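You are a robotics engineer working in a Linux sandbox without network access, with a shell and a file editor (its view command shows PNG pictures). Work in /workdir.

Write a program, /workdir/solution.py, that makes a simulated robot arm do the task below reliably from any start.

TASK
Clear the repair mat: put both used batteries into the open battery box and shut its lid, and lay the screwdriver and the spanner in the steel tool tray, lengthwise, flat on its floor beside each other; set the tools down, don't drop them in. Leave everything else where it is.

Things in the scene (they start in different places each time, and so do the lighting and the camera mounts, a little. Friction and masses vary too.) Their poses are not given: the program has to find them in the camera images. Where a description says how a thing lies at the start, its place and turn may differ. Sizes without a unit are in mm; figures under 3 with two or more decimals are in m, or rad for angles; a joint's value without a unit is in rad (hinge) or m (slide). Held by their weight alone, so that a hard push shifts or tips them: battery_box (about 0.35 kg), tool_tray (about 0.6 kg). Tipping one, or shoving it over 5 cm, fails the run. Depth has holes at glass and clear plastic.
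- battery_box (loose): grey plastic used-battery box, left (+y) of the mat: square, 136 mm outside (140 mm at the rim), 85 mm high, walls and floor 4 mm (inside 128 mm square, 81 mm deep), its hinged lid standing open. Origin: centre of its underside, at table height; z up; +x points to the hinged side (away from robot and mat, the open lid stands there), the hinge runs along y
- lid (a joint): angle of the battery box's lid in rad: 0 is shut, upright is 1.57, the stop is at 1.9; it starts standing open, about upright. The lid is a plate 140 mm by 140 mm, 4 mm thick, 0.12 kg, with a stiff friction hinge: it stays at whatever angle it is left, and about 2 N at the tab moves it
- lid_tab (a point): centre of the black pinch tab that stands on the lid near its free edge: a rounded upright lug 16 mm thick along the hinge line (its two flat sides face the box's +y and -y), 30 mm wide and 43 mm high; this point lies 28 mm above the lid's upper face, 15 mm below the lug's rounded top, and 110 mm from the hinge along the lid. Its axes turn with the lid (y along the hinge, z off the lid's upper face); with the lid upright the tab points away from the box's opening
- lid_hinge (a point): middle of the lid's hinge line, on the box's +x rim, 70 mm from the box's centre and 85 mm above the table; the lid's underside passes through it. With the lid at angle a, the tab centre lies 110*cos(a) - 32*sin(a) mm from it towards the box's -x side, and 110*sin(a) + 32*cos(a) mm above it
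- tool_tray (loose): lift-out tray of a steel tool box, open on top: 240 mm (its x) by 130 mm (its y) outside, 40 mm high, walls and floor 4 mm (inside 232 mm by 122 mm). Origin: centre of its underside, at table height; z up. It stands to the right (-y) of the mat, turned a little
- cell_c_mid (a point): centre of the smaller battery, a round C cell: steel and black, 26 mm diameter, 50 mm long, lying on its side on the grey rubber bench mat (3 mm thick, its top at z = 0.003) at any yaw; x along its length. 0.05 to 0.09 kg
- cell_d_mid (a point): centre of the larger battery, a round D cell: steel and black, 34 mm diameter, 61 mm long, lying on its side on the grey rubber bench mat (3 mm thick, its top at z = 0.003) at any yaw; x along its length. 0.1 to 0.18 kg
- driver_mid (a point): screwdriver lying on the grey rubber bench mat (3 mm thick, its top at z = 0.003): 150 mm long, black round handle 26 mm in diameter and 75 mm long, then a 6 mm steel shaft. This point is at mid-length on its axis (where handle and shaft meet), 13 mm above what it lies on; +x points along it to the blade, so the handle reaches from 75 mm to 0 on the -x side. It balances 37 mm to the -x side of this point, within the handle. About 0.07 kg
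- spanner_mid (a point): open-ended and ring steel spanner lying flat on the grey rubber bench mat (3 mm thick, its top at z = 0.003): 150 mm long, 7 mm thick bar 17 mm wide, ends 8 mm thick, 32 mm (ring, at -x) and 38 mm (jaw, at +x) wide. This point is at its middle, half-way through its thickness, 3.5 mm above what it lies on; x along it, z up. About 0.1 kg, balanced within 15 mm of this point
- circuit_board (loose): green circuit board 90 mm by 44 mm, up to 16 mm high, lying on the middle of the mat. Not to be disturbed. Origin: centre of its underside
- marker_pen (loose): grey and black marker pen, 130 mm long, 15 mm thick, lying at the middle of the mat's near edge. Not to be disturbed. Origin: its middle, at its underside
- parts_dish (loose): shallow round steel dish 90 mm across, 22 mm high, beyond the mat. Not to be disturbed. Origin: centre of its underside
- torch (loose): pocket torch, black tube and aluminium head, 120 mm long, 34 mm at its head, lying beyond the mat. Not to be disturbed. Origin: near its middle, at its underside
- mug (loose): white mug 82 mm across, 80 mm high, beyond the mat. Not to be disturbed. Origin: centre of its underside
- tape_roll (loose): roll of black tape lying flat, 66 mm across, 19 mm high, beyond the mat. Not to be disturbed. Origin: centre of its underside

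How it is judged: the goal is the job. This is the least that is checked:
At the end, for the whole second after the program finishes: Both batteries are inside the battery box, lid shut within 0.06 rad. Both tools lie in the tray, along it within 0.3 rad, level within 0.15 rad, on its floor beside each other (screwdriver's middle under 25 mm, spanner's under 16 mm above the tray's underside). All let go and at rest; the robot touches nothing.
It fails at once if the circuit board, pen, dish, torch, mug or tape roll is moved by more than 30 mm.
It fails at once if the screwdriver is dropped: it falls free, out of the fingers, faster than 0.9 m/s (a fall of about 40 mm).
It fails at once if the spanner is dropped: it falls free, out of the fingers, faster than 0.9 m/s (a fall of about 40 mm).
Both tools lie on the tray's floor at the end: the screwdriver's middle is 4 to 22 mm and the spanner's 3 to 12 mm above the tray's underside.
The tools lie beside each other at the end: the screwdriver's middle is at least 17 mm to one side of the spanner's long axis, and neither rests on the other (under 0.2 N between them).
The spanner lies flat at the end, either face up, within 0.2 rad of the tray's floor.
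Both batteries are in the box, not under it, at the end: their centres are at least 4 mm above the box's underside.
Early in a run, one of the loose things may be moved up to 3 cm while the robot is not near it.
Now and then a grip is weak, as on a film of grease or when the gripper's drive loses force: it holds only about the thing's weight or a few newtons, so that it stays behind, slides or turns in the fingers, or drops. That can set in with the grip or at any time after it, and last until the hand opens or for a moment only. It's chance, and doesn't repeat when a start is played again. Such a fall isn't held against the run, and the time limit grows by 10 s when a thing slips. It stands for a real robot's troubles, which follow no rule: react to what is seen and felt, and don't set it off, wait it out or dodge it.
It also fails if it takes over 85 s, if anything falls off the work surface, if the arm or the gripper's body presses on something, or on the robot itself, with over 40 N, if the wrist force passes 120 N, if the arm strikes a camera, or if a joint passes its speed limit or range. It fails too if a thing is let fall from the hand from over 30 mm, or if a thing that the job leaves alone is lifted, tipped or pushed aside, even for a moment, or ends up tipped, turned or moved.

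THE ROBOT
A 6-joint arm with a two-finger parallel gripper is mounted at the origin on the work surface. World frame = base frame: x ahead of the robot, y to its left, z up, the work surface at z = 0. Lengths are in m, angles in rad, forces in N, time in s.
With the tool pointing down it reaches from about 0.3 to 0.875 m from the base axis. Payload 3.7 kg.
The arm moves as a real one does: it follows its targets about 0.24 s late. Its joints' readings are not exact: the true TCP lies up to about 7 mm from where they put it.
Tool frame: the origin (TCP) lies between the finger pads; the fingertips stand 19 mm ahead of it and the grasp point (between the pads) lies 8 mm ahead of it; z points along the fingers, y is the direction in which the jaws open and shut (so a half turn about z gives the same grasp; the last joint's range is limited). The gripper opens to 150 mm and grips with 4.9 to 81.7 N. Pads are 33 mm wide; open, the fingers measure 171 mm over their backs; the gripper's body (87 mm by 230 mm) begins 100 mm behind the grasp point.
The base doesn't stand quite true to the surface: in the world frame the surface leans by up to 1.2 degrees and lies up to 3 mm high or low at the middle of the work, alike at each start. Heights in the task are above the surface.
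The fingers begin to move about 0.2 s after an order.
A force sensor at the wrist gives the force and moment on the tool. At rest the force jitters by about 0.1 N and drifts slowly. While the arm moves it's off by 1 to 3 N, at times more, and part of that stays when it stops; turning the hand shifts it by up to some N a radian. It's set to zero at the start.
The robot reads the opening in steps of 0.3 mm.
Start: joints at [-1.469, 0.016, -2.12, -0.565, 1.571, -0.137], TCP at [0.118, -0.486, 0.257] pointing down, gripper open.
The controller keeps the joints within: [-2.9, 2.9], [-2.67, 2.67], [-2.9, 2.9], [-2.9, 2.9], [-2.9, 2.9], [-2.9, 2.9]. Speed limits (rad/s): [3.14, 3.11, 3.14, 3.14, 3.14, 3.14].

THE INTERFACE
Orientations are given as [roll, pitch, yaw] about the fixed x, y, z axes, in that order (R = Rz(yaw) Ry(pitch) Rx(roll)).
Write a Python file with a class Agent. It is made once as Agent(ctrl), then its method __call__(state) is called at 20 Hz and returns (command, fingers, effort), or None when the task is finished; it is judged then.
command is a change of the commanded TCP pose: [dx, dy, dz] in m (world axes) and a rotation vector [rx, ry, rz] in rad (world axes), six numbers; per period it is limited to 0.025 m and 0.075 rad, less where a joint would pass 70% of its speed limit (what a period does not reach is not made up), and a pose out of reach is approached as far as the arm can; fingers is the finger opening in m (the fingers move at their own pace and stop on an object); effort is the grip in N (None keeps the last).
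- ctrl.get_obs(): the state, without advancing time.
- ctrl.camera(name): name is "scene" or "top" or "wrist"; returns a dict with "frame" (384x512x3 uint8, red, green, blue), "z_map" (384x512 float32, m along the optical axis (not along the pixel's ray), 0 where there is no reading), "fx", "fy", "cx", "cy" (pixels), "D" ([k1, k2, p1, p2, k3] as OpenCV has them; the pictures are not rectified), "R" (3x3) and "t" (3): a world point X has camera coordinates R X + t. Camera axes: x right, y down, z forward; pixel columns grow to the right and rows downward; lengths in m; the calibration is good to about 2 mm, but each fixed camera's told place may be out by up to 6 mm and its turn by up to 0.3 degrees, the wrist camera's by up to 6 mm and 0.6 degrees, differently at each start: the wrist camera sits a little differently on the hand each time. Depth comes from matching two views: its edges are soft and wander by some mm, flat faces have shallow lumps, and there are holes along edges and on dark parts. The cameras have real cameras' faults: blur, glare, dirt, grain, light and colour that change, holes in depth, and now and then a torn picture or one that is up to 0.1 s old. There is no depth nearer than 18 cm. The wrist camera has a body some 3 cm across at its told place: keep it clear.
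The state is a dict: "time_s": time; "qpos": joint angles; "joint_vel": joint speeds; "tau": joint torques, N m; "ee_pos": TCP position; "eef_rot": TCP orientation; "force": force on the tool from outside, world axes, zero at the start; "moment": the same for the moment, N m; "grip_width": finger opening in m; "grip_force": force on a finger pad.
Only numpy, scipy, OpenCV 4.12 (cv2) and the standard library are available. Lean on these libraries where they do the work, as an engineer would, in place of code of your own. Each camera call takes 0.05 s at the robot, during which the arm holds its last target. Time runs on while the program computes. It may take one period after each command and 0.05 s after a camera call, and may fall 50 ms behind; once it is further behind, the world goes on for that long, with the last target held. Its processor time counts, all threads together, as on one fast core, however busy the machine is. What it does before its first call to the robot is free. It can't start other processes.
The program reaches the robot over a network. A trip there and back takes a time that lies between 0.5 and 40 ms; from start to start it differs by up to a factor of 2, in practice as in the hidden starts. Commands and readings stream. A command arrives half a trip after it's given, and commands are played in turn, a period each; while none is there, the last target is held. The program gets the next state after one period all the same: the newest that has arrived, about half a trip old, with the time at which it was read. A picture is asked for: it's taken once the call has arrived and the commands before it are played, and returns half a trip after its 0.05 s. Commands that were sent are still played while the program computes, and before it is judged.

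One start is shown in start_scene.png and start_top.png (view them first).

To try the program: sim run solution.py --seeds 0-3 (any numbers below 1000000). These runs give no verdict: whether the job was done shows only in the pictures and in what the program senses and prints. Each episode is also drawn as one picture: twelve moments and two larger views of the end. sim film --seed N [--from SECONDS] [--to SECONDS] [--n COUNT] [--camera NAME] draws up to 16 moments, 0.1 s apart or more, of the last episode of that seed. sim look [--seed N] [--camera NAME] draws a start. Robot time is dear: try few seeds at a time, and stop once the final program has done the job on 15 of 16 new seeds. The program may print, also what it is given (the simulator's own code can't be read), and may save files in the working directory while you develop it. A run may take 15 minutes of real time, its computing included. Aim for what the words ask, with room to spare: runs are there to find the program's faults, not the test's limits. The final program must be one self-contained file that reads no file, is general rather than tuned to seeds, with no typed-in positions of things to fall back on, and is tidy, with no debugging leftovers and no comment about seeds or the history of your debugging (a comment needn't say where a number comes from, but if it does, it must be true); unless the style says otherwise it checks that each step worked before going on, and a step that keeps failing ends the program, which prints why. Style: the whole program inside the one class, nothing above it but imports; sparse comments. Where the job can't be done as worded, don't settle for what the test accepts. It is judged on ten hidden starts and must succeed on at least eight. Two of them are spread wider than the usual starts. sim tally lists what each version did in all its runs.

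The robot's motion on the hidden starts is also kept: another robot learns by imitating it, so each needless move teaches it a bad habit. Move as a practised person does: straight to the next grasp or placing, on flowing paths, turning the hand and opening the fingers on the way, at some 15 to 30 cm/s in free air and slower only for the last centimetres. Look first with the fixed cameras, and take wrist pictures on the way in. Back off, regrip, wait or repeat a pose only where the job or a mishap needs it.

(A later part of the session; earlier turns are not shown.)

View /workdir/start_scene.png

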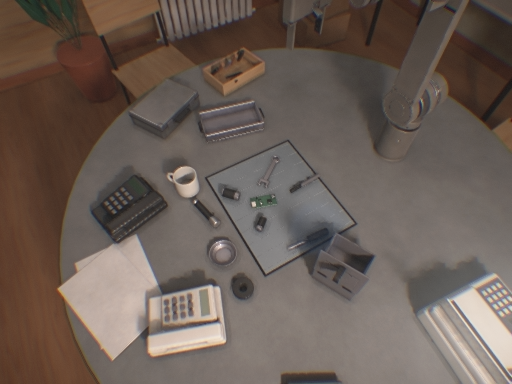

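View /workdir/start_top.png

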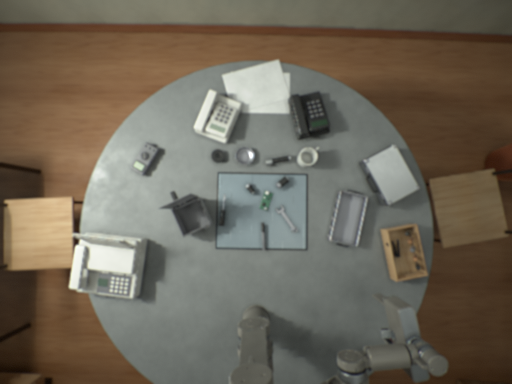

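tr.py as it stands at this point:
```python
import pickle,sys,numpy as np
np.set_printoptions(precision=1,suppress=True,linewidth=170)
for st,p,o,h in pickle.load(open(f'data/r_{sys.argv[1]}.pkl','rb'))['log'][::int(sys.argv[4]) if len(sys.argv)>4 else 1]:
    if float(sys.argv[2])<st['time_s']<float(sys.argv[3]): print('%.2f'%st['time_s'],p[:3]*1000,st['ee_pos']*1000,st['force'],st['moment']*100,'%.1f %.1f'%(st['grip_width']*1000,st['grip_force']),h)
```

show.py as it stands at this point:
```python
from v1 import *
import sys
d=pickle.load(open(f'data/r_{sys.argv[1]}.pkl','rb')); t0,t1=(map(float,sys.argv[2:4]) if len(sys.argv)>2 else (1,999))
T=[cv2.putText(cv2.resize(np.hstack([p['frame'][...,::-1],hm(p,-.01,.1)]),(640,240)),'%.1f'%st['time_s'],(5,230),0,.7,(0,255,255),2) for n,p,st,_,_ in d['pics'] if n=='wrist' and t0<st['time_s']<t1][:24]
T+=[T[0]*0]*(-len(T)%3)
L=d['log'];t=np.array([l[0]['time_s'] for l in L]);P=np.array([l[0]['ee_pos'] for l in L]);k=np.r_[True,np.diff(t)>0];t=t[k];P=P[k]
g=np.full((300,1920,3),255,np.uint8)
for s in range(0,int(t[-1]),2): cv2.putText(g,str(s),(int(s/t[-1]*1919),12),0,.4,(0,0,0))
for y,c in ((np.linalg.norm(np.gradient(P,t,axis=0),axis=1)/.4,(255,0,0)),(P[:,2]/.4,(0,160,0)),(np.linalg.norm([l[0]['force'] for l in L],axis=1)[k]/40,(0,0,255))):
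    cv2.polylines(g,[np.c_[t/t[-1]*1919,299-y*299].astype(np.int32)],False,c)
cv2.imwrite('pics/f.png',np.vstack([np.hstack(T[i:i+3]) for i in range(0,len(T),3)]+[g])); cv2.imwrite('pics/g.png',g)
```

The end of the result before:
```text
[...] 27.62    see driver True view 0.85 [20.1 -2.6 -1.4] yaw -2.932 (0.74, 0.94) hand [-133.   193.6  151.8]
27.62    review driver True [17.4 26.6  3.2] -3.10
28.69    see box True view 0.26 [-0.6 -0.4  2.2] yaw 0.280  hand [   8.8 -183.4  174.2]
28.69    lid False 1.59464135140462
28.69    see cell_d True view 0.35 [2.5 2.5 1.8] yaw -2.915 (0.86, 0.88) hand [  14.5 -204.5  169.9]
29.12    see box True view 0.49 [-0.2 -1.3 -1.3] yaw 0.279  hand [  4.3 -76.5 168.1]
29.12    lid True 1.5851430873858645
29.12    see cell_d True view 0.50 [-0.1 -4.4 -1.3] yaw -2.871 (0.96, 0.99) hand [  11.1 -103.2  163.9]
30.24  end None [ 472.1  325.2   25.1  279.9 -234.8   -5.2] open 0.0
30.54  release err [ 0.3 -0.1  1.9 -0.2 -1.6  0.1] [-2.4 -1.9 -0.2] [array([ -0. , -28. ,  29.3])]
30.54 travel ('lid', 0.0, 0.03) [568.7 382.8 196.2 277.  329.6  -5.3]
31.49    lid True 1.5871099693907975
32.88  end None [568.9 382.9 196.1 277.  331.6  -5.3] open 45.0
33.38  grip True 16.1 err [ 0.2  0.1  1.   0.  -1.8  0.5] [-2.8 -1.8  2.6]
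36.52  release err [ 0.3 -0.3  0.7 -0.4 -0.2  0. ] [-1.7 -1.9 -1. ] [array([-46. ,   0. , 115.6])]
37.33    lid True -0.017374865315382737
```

```bash
cd /workdir; head -40 data/r_8.txt | tail -32; python3 tr.py 8 4.6 5.9; sed -n 9,70p data/r_4.txt; python3 tr.py 4 5.1 6.2;  python3 tr.py 4 16 17.2; python3 show.py 8
```

View /workdir/pics/f.png

```text
 0.00 travel ('spanner', 0.165, 0.07, 0.38) [ 546.  -112.8   25.2 -393.    -1.8  -18. ]
 3.01    see spanner True view 1.00 [ 8.1 -6.3  1.5] yaw 2.765 (0.93, 1.0) hand [-157.6 -107.5  187.1]
 3.34    see spanner True view 1.00 [ 0.4  0.4 -0.1] yaw 2.760 (0.93, 1.0) hand [-101.   -47.3  171. ]
 3.68    see spanner True view 0.84 [ 0.   0.2 -0.1] yaw 2.764 (0.92, 0.95) hand [-52.6  -0.7 138.3]
 4.47  end None [ 540.5 -104.2   26.3 -377.5    4.2  -17.7] open 33.0
 4.92  grip True 15.8 err [-0.   0.1  1.2  0.3 -1.7 -0. ] [-5.9  3.2 10.2]
 4.92 travel ('tray', 0.125, 0.055) [ 434.6 -419.4   31.2  -90.     3.7  -17.7]
 5.47  end slipped out [ 531.8 -130.1  104.8 -336.4    4.1  -17.7] open 0.0
 5.47 travel () [ 483.7  -84.1  160.  -336.4    0.     0. ]
 6.17  end None [ 483.7  -84.1  160.  -336.4    0.     0. ] open 50.0
 6.42    see spanner True view 0.94 [0.4 7.3 0. ] yaw 2.767 (0.93, 1.0) hand [-49.9  22.6 153.3]
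 6.42    review spanner False [ 74.5 289.2   5.9] 2.86
 6.42 travel ('spanner', 0.165, 0.07, 0.38) [ 537.4 -110.2   26.5 -375.1    3.7  -16.9]
 6.42    see spanner True view 0.94 [-0.3 -0.5  0. ] yaw 2.766 (0.94, 1.0) hand [-50.4  22.2 153.3]
 7.79  end None [ 537.9 -109.8   26.5 -375.1    3.1  -17.3] open 33.0
 8.24  grip True 15.8 err [ 0.1 -0.1  1.2 -0.2 -1.7  0. ] [-4.8  2.6  9.2]
 8.24 travel ('tray', 0.125, 0.055) [ 434.6 -419.4   31.2  -90.     3.7  -17.7]
 8.79  end slipped out [ 529.2 -135.8  104.9 -333.4    3.2  -17.3] open 0.0
 8.79 travel () [ 481.   -90.3  160.  -333.4    0.     0. ]
 9.49  end None [ 481.   -90.3  160.  -333.4    0.     0. ] open 50.0
 9.74    see spanner True view 0.97 [-0.3  3.  -0. ] yaw 2.758 (0.9, 1.0) hand [-52.3  18.7 153.3]
 9.74    review spanner False [ 74.4 286.9   6. ] 2.85
 9.74 travel ('spanner', 0.165, 0.07, 0.38) [ 537.1 -112.5   26.6 -383.3    3.7  -17.4]
 9.74    see spanner True view 0.95 [ 0.6 -0.3  0. ] yaw 2.756 (0.91, 1.0) hand [-51.8  18.2 153.3]
 9.74    see cell_c True view 1.00 [ 11.1 -16.8   1.1] yaw 1.716 (0.98, 1.0) hand [-56.4  89.8 152.3]
11.12  end None [ 536.6 -112.    26.6 -386.     3.4  -17.4] open 33.0
11.57  grip True 15.8 err [ 0.1 -0.   1.2 -0.1 -1.7  0. ] [-4.9  2.8  9.2]
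11.57 travel ('tray', 0.125, 0.055) [ 434.6 -419.4   31.2  -90.     3.7  -17.7]
12.12  end slipped out [ 528.  -138.   104.9 -342.4    3.4  -17.4] open 0.0
12.12 travel () [ 480.   -92.   160.  -342.4    0.     0. ]
12.82  end None [ 480.   -92.   160.  -342.4    0.     0. ] open 50.0
13.07    see spanner True view 0.95 [ 0.1  3.8 -0.1] yaw 2.749 (0.9, 1.0) hand [-51.3  19.7 153.3]
4.62 [ 540.5 -104.2   26.3] [ 539.3 -103.    30.2] [2.  0.1 0.4] [ 2.5 -2.5 -2.5] 33.1 0.0 None
4.67 [ 540.5 -104.2   26.3] [ 539.7 -103.4   29.1] [1.7 0.4 0.4] [ 2.5 -1.9 -2.2] 33.1 0.0 None
4.72 [ 540.5 -104.2   26.3] [ 540.  -103.7   28.5] [ 1.5 -0.2 -0.2] [ 2.4 -1.7 -2. ] 32.2 0.0 None
4.77 [ 540.5 -104.2   26.3] [ 540.2 -103.9   28. ] [ 1.7  0.1 -0.2] [ 2.7 -1.8 -2.5] 27.1 0.0 None
4.82 [ 540.5 -104.2   26.3] [ 540.3 -104.1   27.7] [1.6 0.2 0. ] [ 2.6 -1.3 -2.2] 19.4 0.0 None
4.87 [ 540.5 -104.2   26.3] [ 540.4 -104.2   27.6] [-3.6  2.6  8.4] [ 62.9 129.5  -4.3] 15.8 25.2 None
4.92 [ 540.5 -104.2   28.6] [ 540.5 -104.2   27.5] [-5.9  3.2 10.2] [ 75.6 185.8  -5.7] 15.8 25.3 spanner
4.97 [ 540.5 -104.2   33.1] [ 540.5 -104.2   27.5] [-6.2  3.4 10.3] [ 76.8 190.4  -5.2] 15.8 25.4 spanner
5.02 [ 540.5 -104.2   39.8] [ 540.5 -104.2   27.6] [-4.6  2.5  8.8] [ 62.1 154.1  -4.9] 15.8 25.3 spanner
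5.07 [ 540.5 -104.2   48.8] [ 540.5 -104.2   27.6] [-4.4  2.6  8.6] [ 60.5 151.3  -4.9] 15.8 25.3 spanner
5.12 [ 540.3 -104.7   60.1] [ 540.5 -104.2   27.7] [ 1.4  0.2 -1.3] [ 1.5 -3.1 -2.1] 15.8 24.7 spanner
5.17 [ 539.5 -107.3   73.3] [ 540.2 -104.2   28.6] [ 1.5 -0.4 -2.2] [ 3.5 -1.3 -2.1] 14.9 37.5 spanner
5.22 [ 537.7 -112.5   85.6] [ 540.3 -103.9   31.5] [ 1.7  0.7 -1.4] [19.5 -1.4 -3.2] 6.3 0.5 None
5.27 [ 535.6 -118.7   94.4] [ 539.8 -104.3   35.8] [ 1.2  1.  -1.6] [ 2.3 -1.7 -2.7] 2.1 0.0 None
5.32 [ 533.7 -124.4  100.3] [ 539.5 -104.5   42.2] [ 0.5  0.9 -0.6] [ 5.5 -2.8 -1.7] 0.9 0.0 None
5.37 [ 532.2 -128.8  103.9] [ 539.4 -105.5   50.5] [ 1.  -0.6 -1.4] [ 7.6 -2.7 -2. ] 0.6 0.0 None
5.42 [ 531.8 -130.1  104.8] [ 539.3 -107.5   60.2] [ 1.4 -0.5 -1.6] [ 8.1 -3.  -2.7] 0.6 0.0 None
5.47 [ 531.7 -130.1  107. ] [ 539.  -110.8   70.4] [ 2.   0.  -0.9] [ 6.  -2.6 -2.1] 0.6 0.0 None
5.52 [ 531.7 -130.   111.5] [ 538.4 -114.8   79.9] [ 2.4 -1.4 -0.1] [ 2.8 -2.2 -2.5] 0.6 0.0 None
5.57 [ 531.4 -129.7  118.3] [ 537.5 -118.9   87.8] [ 1.  -0.4  1.2] [ 0.3 -1.8 -2.3] 0.6 0.0 None
5.62 [ 530.5 -128.9  127.2] [ 536.4 -122.5   94. ] [ 1.7 -1.3  0.8] [-1.5 -0.9 -2.4] 0.6 0.0 None
5.67 [ 528.5 -127.   138.1] [ 535.2 -125.1   98.6] [ 0.4 -1.4 -1. ] [-0.8 -0.4 -2.5] 0.6 0.0 None
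5.72 [ 523.9 -122.6  149.9] [ 534.  -126.9  102.6] [ 1.4 -0.2 -1.1] [-0.2 -0.4 -2.8] 0.6 0.0 None
5.77 [ 517.9 -116.8  156.8] [ 532.8 -128.   107. ] [ 1.7 -0.5 -1.2] [-0.2 -1.  -2.3] 0.6 0.0 None
5.82 [ 510.9 -110.2  159.7] [ 531.7 -128.4  112.4] [ 2.9  0.7 -0.7] [-0.2 -2.6 -2.4] 0.6 0.0 None
5.87 [ 502.5 -102.1  160. ] [ 530.5 -128.   119.4] [ 2.1 -0.3 -0.9] [-1.5 -4.5 -2.2] 0.6 0.0 None
 0.00 travel ('spanner', 0.165, 0.07, 0.38) [ 475.2   46.1   24.  -350.7   -0.7  -18.7]
 3.33    see spanner True view 1.00 [ 1.5 -5.9  0.6] yaw 2.811 (0.91, 1.0) hand [-134.8 -141.8  187.4]
 3.33    see pen True view 0.99 [2.4 5.1 0.2] yaw -0.184 (0.94, 1.0) hand [-90.  -93.2 186.6]
 3.67    see spanner True view 1.00 [-0.6  1.  -0.8] yaw 2.805 (0.91, 1.0) hand [-95.  -66.7 174.2]
 3.67    see pen True view 0.99 [-0.9 -1.2 -0.6] yaw -0.178 (0.95, 1.0) hand [-48.8 -18.2 173.2]
 4.02    see spanner True view 0.88 [-0.8  0.6 -0.3] yaw 2.805 (0.89, 0.99) hand [-54.8  -7.9 144.5]
 4.02    see pen True view 0.82 [ 5.8 -1.3 -0.3] yaw -0.162 (0.93, 0.94) hand [-13.6  42.  143.6]
 4.82  end None [ 476.7   49.9   23.4 -336.6    5.7  -11.7] open 33.0
 5.27  grip True 16.4 err [-0.1 -0.   1.3  0.3 -1.9 -0.1] [-9.8  0.6 14.4]
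 5.27 travel ('tray', 0.125, 0.055) [ 416.8 -499.9   34.6 -236.4    1.4  -18.7]
 5.92  end slipped out [ 471.6    2.8  114.4 -324.3    5.2  -12.6] open 0.0
 5.92 travel () [ 418.7   68.8  160.  -324.3    0.     0. ]
 6.62  end None [ 418.7   68.8  160.  -324.3    0.     0. ] open 50.0
 6.87    see spanner True view 1.00 [-0.3 -1.6 -0.1] yaw 2.812 (0.9, 1.0) hand [-53.3  12.9 156.9]
 6.87    review spanner False [-71.1 522.1   3.7] 3.05
 6.87 travel ('spanner', 0.165, 0.07, 0.38) [ 476.6   51.3   23.3 -329.5    5.9  -12. ]
 6.87    see spanner True view 1.00 [-0.5  0.4 -0. ] yaw 2.810 (0.91, 1.0) hand [-53.6  13.4 156.9]
 6.87    see pen True view 0.85 [-4.9  0.2 -0.2] yaw -0.174 (0.95, 1.0) hand [ -7.4  63.3 156. ]
 8.35  end None [ 476.9   50.8   23.2 -331.2    5.6  -11.3] open 33.0
 8.80  grip True 16.4 err [ 0.  -0.1  1.2  0.2 -1.8 -0. ] [-8.1  0.6 12.3]
 8.80 travel ('tray', 0.125, 0.055) [ 416.8 -499.9   34.6 -236.4    1.4  -18.7]
10.65    see tray True view 0.33 [ 6.9  3.5 -1.7] yaw -0.206  hand [  8.9 161.5 119.2]
10.99    see tray True view 0.63 [-0.8 -0.9  0.4] yaw -0.210  hand [  1.   78.2 117.8]
11.34    see tray True view 0.51 [-0.6 -1.   0.6] yaw -0.216  hand [ -0.8   5.4 106.6]
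12.04  end None [ 423.2 -500.    33.6 -215.8    4.3   -9.1] open 0.0
12.34  release err [ 0.2 -0.3  1.8  0.3 -1.2 -0.5] [ 1.2 -0.4  0.3] [array([  0. , -28. ,  24.8])]
12.34 travel ('driver', 0.165, 0.07, 0.38) [ 396.9  -92.3   27.9 -965.9  -11.4  -14.9]
13.19    see spanner True view 0.57 [-0.6 -0.5 -0.6] yaw 2.936 (0.92, 0.98) hand [ -5.  39. 133.]
13.19    review spanner True [  0.6 -27.5   4.2] -3.13
14.23    see driver False view 0.41 [0. 0. 0.] yaw -0.966 (0.33, 0.99) hand [-11.2 -90.5 159. ]
14.57    see driver True view 0.80 [-2.   5.3 -0.3] yaw -0.944 (0.97, 0.95) hand [-21.4 -14.4 148.6]
14.92    see driver True view 0.85 [-0.2  0.6 -0.1] yaw -0.953 (0.96, 0.99) hand [-16.8  14.6 100.4]
15.67  end None [ 400.5  -87.4   27.4 -953.3   -2.7   -9.2] open 42.0
16.12  grip True 24.4 err [ 0.1 -0.   1.3  0.2 -1.8  0.6] [-7.9  3.  13.2]
16.12 travel ('tray', 0.125, 0.055) [ 418.5 -445.8   34.2 -215.8    4.3   -9.1]
16.87  end slipped out [ 404.5 -166.4  122.4 -733.    -0.6   -9.2] open 0.0
16.87 travel () [ 355.   -48.1  160.  -733.     0.     0. ]
17.67  end None [ 355.   -48.1  160.  -733.     0.     0. ] open 50.0
17.92    see driver True view 0.93 [ 0.3  2.6 -0.3] yaw -0.945 (0.98, 1.0) hand [-43.6  32.7 154.8]
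17.92    review driver False [-109.1  371.2    0.5] -0.73
17.92 travel ('driver', 0.165, 0.07, 0.38) [ 402.1  -86.7   27.1 -945.2   -2.4  -10.3]
17.92    see driver True view 0.94 [-1.1 -0.5 -0. ] yaw -0.948 (0.97, 1.0) hand [-42.5  32.2 154.8]
19.30  end None [ 401.   -86.2   27.  -948.2   -1.8  -10. ] open 42.0
19.75  grip True 24.4 err [ 0.2  0.2  1.2  0.3 -1.5  0.5] [-7.4  4.2 12. ]
19.75 travel ('tray', 0.125, 0.055) [ 418.5 -445.8   34.2 -215.8    4.3   -9.1]
20.95    see tray True view 0.29 [ 3.1  2.9 -1.4] yaw -0.212  hand [-21.  214.2 119. ]
20.95    see spanner False view 0.25 [0. 0. 0.] yaw 2.936 (0.61, 0.81) hand [-12.1 243.2 113.1]
21.49    see tray True view 0.42 [-0.9 -1.9  1.1] yaw -0.211  hand [-22.5  82.6 112.3]
21.49    see spanner True view 0.71 [-0.6  0.  -0.3] yaw 2.932 (0.94, 1.0) hand [-15.4 110.1 107.7]
22.23  end None [ 400.  -440.9   33.9 -211.4    4.1   -8.7] open 0.0
22.53  release err [ 0.2 -0.3  1.8  0.1 -1.2 -0.6] [ 1.3 -0.1 -0.2] [array([-37.5,  24. ,  25.8])]
22.53 travel ('cell_d', 0.165, 0.07, 0.455) [ 583.8  116.1   26.6  311.8 -239.1  -15.7]
23.13    see driver True view 0.80 [19.3  1.8 -0.2] yaw -0.212 (0.8, 0.92) hand [-18.8   5.1  78.6]
23.13    review driver True [-18.2  25.8   4.7] -0.00
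24.68    see cell_d True view 1.00 [-2.1 -5.6 -0. ] yaw -2.811 (0.94, 0.99) hand [ -95.4 -180.2  164.6]
25.03    see cell_d True view 1.00 [-1.   0.9 -0.4] yaw -2.810 (0.96, 0.99) hand [-77.  -95.7 160.1]
25.38    see cell_d True view 1.00 [ 0.1  0.3 -0.2] yaw -2.813 (0.95, 1.0) hand [-49.9 -31.4 131.6]
26.12  end None [ 585.6  121.    25.8  331.2 -234.1  -10.6] open 50.0
26.57  grip True 33.7 err [ 0.1 -0.5  1.4  0.1 -1.9 -1.4] [-4.7 -2.   7.4]
26.57 travel ('box', 0.17, 0.1) [ 378.5  410.4   23.8  296.1 -239.3  -15.9]
27.97    see box True view 0.25 [-7.7  2.5 -0.1] yaw 0.309  hand [  65.  -140.1  175.5]
27.97    lid True 1.5704014229532397
5.12 [476.7  49.9  23.4] [476.1  50.2  25.4] [ 1.1 -0.5 -0.4] [ 0.7 -3.8  1. ] 28.0 0.0 None
5.17 [476.7  49.9  23.4] [476.4  50.1  25. ] [ 1.1 -0.3 -0.3] [ 1.2 -4.5  0.9] 20.9 0.0 None
5.22 [476.7  49.9  23.4] [476.6  49.9  24.8] [-5.4  0.7  9.8] [ 25.1 162.   -0.2] 16.4 25.0 None
5.27 [476.7  49.9  25.7] [476.6  49.9  24.8] [-9.8  0.6 14.4] [ 21.2 263.8  -1.5] 16.4 25.0 spanner
5.32 [476.7  49.9  30.2] [476.7  49.9  24.8] [-7.   0.4 11.4] [ 17.2 194.8  -1.4] 16.4 25.0 spanner
5.37 [476.7  49.9  36.9] [476.7  49.9  24.8] [-8.6  0.6 13.4] [ 16.8 235.1  -0.9] 16.4 25.0 spanner
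5.42 [476.7  49.9  45.9] [476.9  49.8  24.8] [ 1.2  0.  -0.9] [ 4.8 -6.1  1.2] 16.7 8.6 spanner
5.47 [476.6  49.4  57.1] [476.8  49.8  24.8] [ 1.2 -0.4 -0.8] [  3.1 -13.8   0.7] 16.7 5.7 spanner
5.52 [476.4  47.   70.4] [476.3  49.8  25.4] [ 1.4  0.  -1.9] [ 5.7 -9.7  0.7] 16.7 5.4 spanner
5.57 [475.7  41.2  84.2] [475.8  49.8  27.6] [1.8 0.6 0.3] [  7.6 -10.1   0.4] 11.6 0.0 spanner
5.62 [474.7  32.1  96. ] [475.6  49.7  31.8] [ 1.3  0.1 -1. ] [ 2.7 -2.3  0.8] 4.2 0.0 None
5.67 [473.7  22.6 104.1] [475.6  49.5  37.9] [ 1.4 -0.9 -0.4] [ 3.1 -5.   1.3] 1.5 0.0 None
5.72 [472.8  14.1 109.3] [475.7  48.7  46. ] [ 1.5 -1.1  1. ] [ 6.3 -4.4  0.6] 0.6 0.0 None
5.77 [472.    7.4 112.5] [476.   46.8  55.8] [ 1.2 -0.5  0.5] [ 8.7 -4.6  0.6] 0.6 0.0 None
5.82 [471.6   3.  114.3] [476.4  43.2  66.8] [ 0.4 -1.1  0.9] [ 8.5 -5.2  0.8] 0.6 0.0 None
5.87 [471.6   2.8 114.4] [476.8  38.   77.8] [ 0.3 -0.9 -0. ] [ 5.6 -5.6  0.5] 0.6 0.0 None
5.92 [471.5   2.9 116.6] [476.9  31.7  87.8] [ 0.5 -1.5 -0.1] [ 2.5 -4.8  0.6] 0.6 0.0 None
5.97 [471.4   3.  121.1] [476.5  25.   96. ] [ 1.5 -1.5 -0.4] [-1.1 -4.5  0.3] 0.6 0.0 None
6.02 [470.9   3.7 127.8] [475.9  18.8 102.4] [ 1.1 -1.4  1.7] [-4.3 -3.8  1.5] 0.6 0.0 None
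6.07 [469.4   5.5 136.5] [475.1  13.8 106.9] [ 1.4 -1.   0.2] [-5.7 -4.4  1.1] 0.6 0.0 None
6.12 [466.1   9.6 146.4] [474.1  10.2 110.2] [ 0.7 -1.1 -0.4] [-4.4 -3.4  1.1] 0.6 0.0 None
6.17 [460.9  16.2 153.9] [473.    7.8 113.3] [ 0.9 -0.7 -1.2] [-3.2 -3.7  1. ] 0.6 0.0 None
16.02 [400.5 -87.4  27.4] [400.5 -87.3  29. ] [ 0.1 -0.7 -0.2] [ 0.2 -1.3  0.7] 29.8 0.0 None
16.07 [400.5 -87.4  27.4] [400.6 -87.4  28.8] [-3.3  1.   6.6] [32.6 78.2 -0.3] 24.4 25.0 None
16.12 [400.5 -87.4  29.7] [400.6 -87.4  28.7] [-7.9  3.  13.2] [ 80.6 211.   -1.3] 24.4 25.0 driver
16.17 [400.5 -87.4  34.2] [400.7 -87.4  28.7] [-9.4  3.5 15.3] [ 90.5 242.4  -1. ] 24.4 25.0 driver
16.22 [400.5 -87.4  40.9] [400.7 -87.4  28.7] [-9.4  3.5 15.2] [ 90.7 243.8  -0.8] 24.4 25.0 driver
16.27 [400.5 -87.4  49.9] [400.9 -87.5  28.7] [ 0.2 -0.5 -0.8] [ 1.2 -1.6  0.3] 24.7 7.8 driver
16.32 [400.6 -87.9  61.2] [400.7 -87.5  28.7] [ 0.4 -0.6 -0.4] [-0.5 -2.1  0.3] 25.0 1.8 driver
16.37 [400.7 -90.6  74.3] [400.1 -87.3  29.4] [ 0.6 -0.3 -1.2] [ 1.2 -5.5 -0. ] 25.0 1.4 driver
16.42 [401.  -97.1  87.8] [399.6 -87.1  31.5] [ 0.1  0.2 -1. ] [ 2.2 -3.   0.6] 25.0 1.4 driver
16.47 [ 401.5 -106.8   99. ] [399.4 -87.1  35.6] [-0.9 -0.4 -0.9] [ 3.  -4.6 -0.1] 25.0 1.3 driver
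16.52 [ 402.1 -119.   107.8] [399.4 -87.3  41.6] [ 0.4 -0.3  0.1] [ 8.3 -7.1 -0.4] 21.8 1.0 driver
16.57 [ 402.8 -132.5  114.1] [399.6 -88.2  49.4] [ 0.5 -2.8 -1.5] [2.9 1.1 0.1] 9.2 0.0 None
16.62 [ 403.4 -144.4  118. ] [400.2 -90.5  59. ] [ 2.5 -1.7 -1.8] [ 9.1 -0.8  0.1] 3.3 0.0 None
16.67 [ 403.9 -154.2  120.3] [401.3 -94.9  69.6] [ 1.5 -0.6 -0.6] [ 9.6 -0.4  0.2] 1.2 0.0 None
16.72 [ 404.3 -161.5  121.7] [ 402.7 -101.4   80.4] [ 1.3  0.1 -1.8] [10.3 -1.7 -0. ] 0.6 0.0 None
16.77 [ 404.5 -166.2  122.4] [ 404.1 -109.8   90.5] [1.9 0.5 1. ] [ 6.8 -2.  -0.3] 0.6 0.0 None
16.82 [ 404.5 -166.4  122.4] [ 405.2 -119.4   99.2] [-0.   0.3  2.8] [ 1.8 -2.4  0.9] 0.6 0.0 None
16.87 [ 404.5 -166.3  124.6] [ 405.9 -129.2  106.2] [0.4 1.3 1.1] [-1.  -1.6 -0. ] 0.6 0.0 None
16.92 [ 404.3 -165.9  129.1] [ 406.3 -138.6  111.6] [ 1.5 -1.3  1.2] [-4.1 -1.7  0.1] 0.6 0.0 None
16.97 [ 403.6 -164.1  135.6] [ 406.3 -146.7  115.4] [ 0.4 -1.2  1.2] [-7.9 -1.8  0.3] 0.6 0.0 None
17.02 [ 401.8 -159.9  143.2] [ 406.1 -153.   118.1] [ 2.3 -1.4  0.6] [-8.1 -3.7 -0.3] 0.6 0.0 None
17.07 [ 398.5 -152.1  150.2] [ 405.5 -157.3  120.1] [ 1.3 -0.9  0.3] [-6.8 -1.7  0.3] 0.6 0.0 None
17.12 [ 394.  -141.2  155.4] [ 404.8 -160.1  122.2] [-0.6 -1.5 -0.6] [-6.2 -1.7  0.4] 0.6 0.0 None
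17.17 [ 388.3 -127.7  158.6] [ 404.1 -161.4  125.3] [ 0.3 -0.5 -0.3] [-7.1 -3.   1. ] 0.6 0.0 None
```

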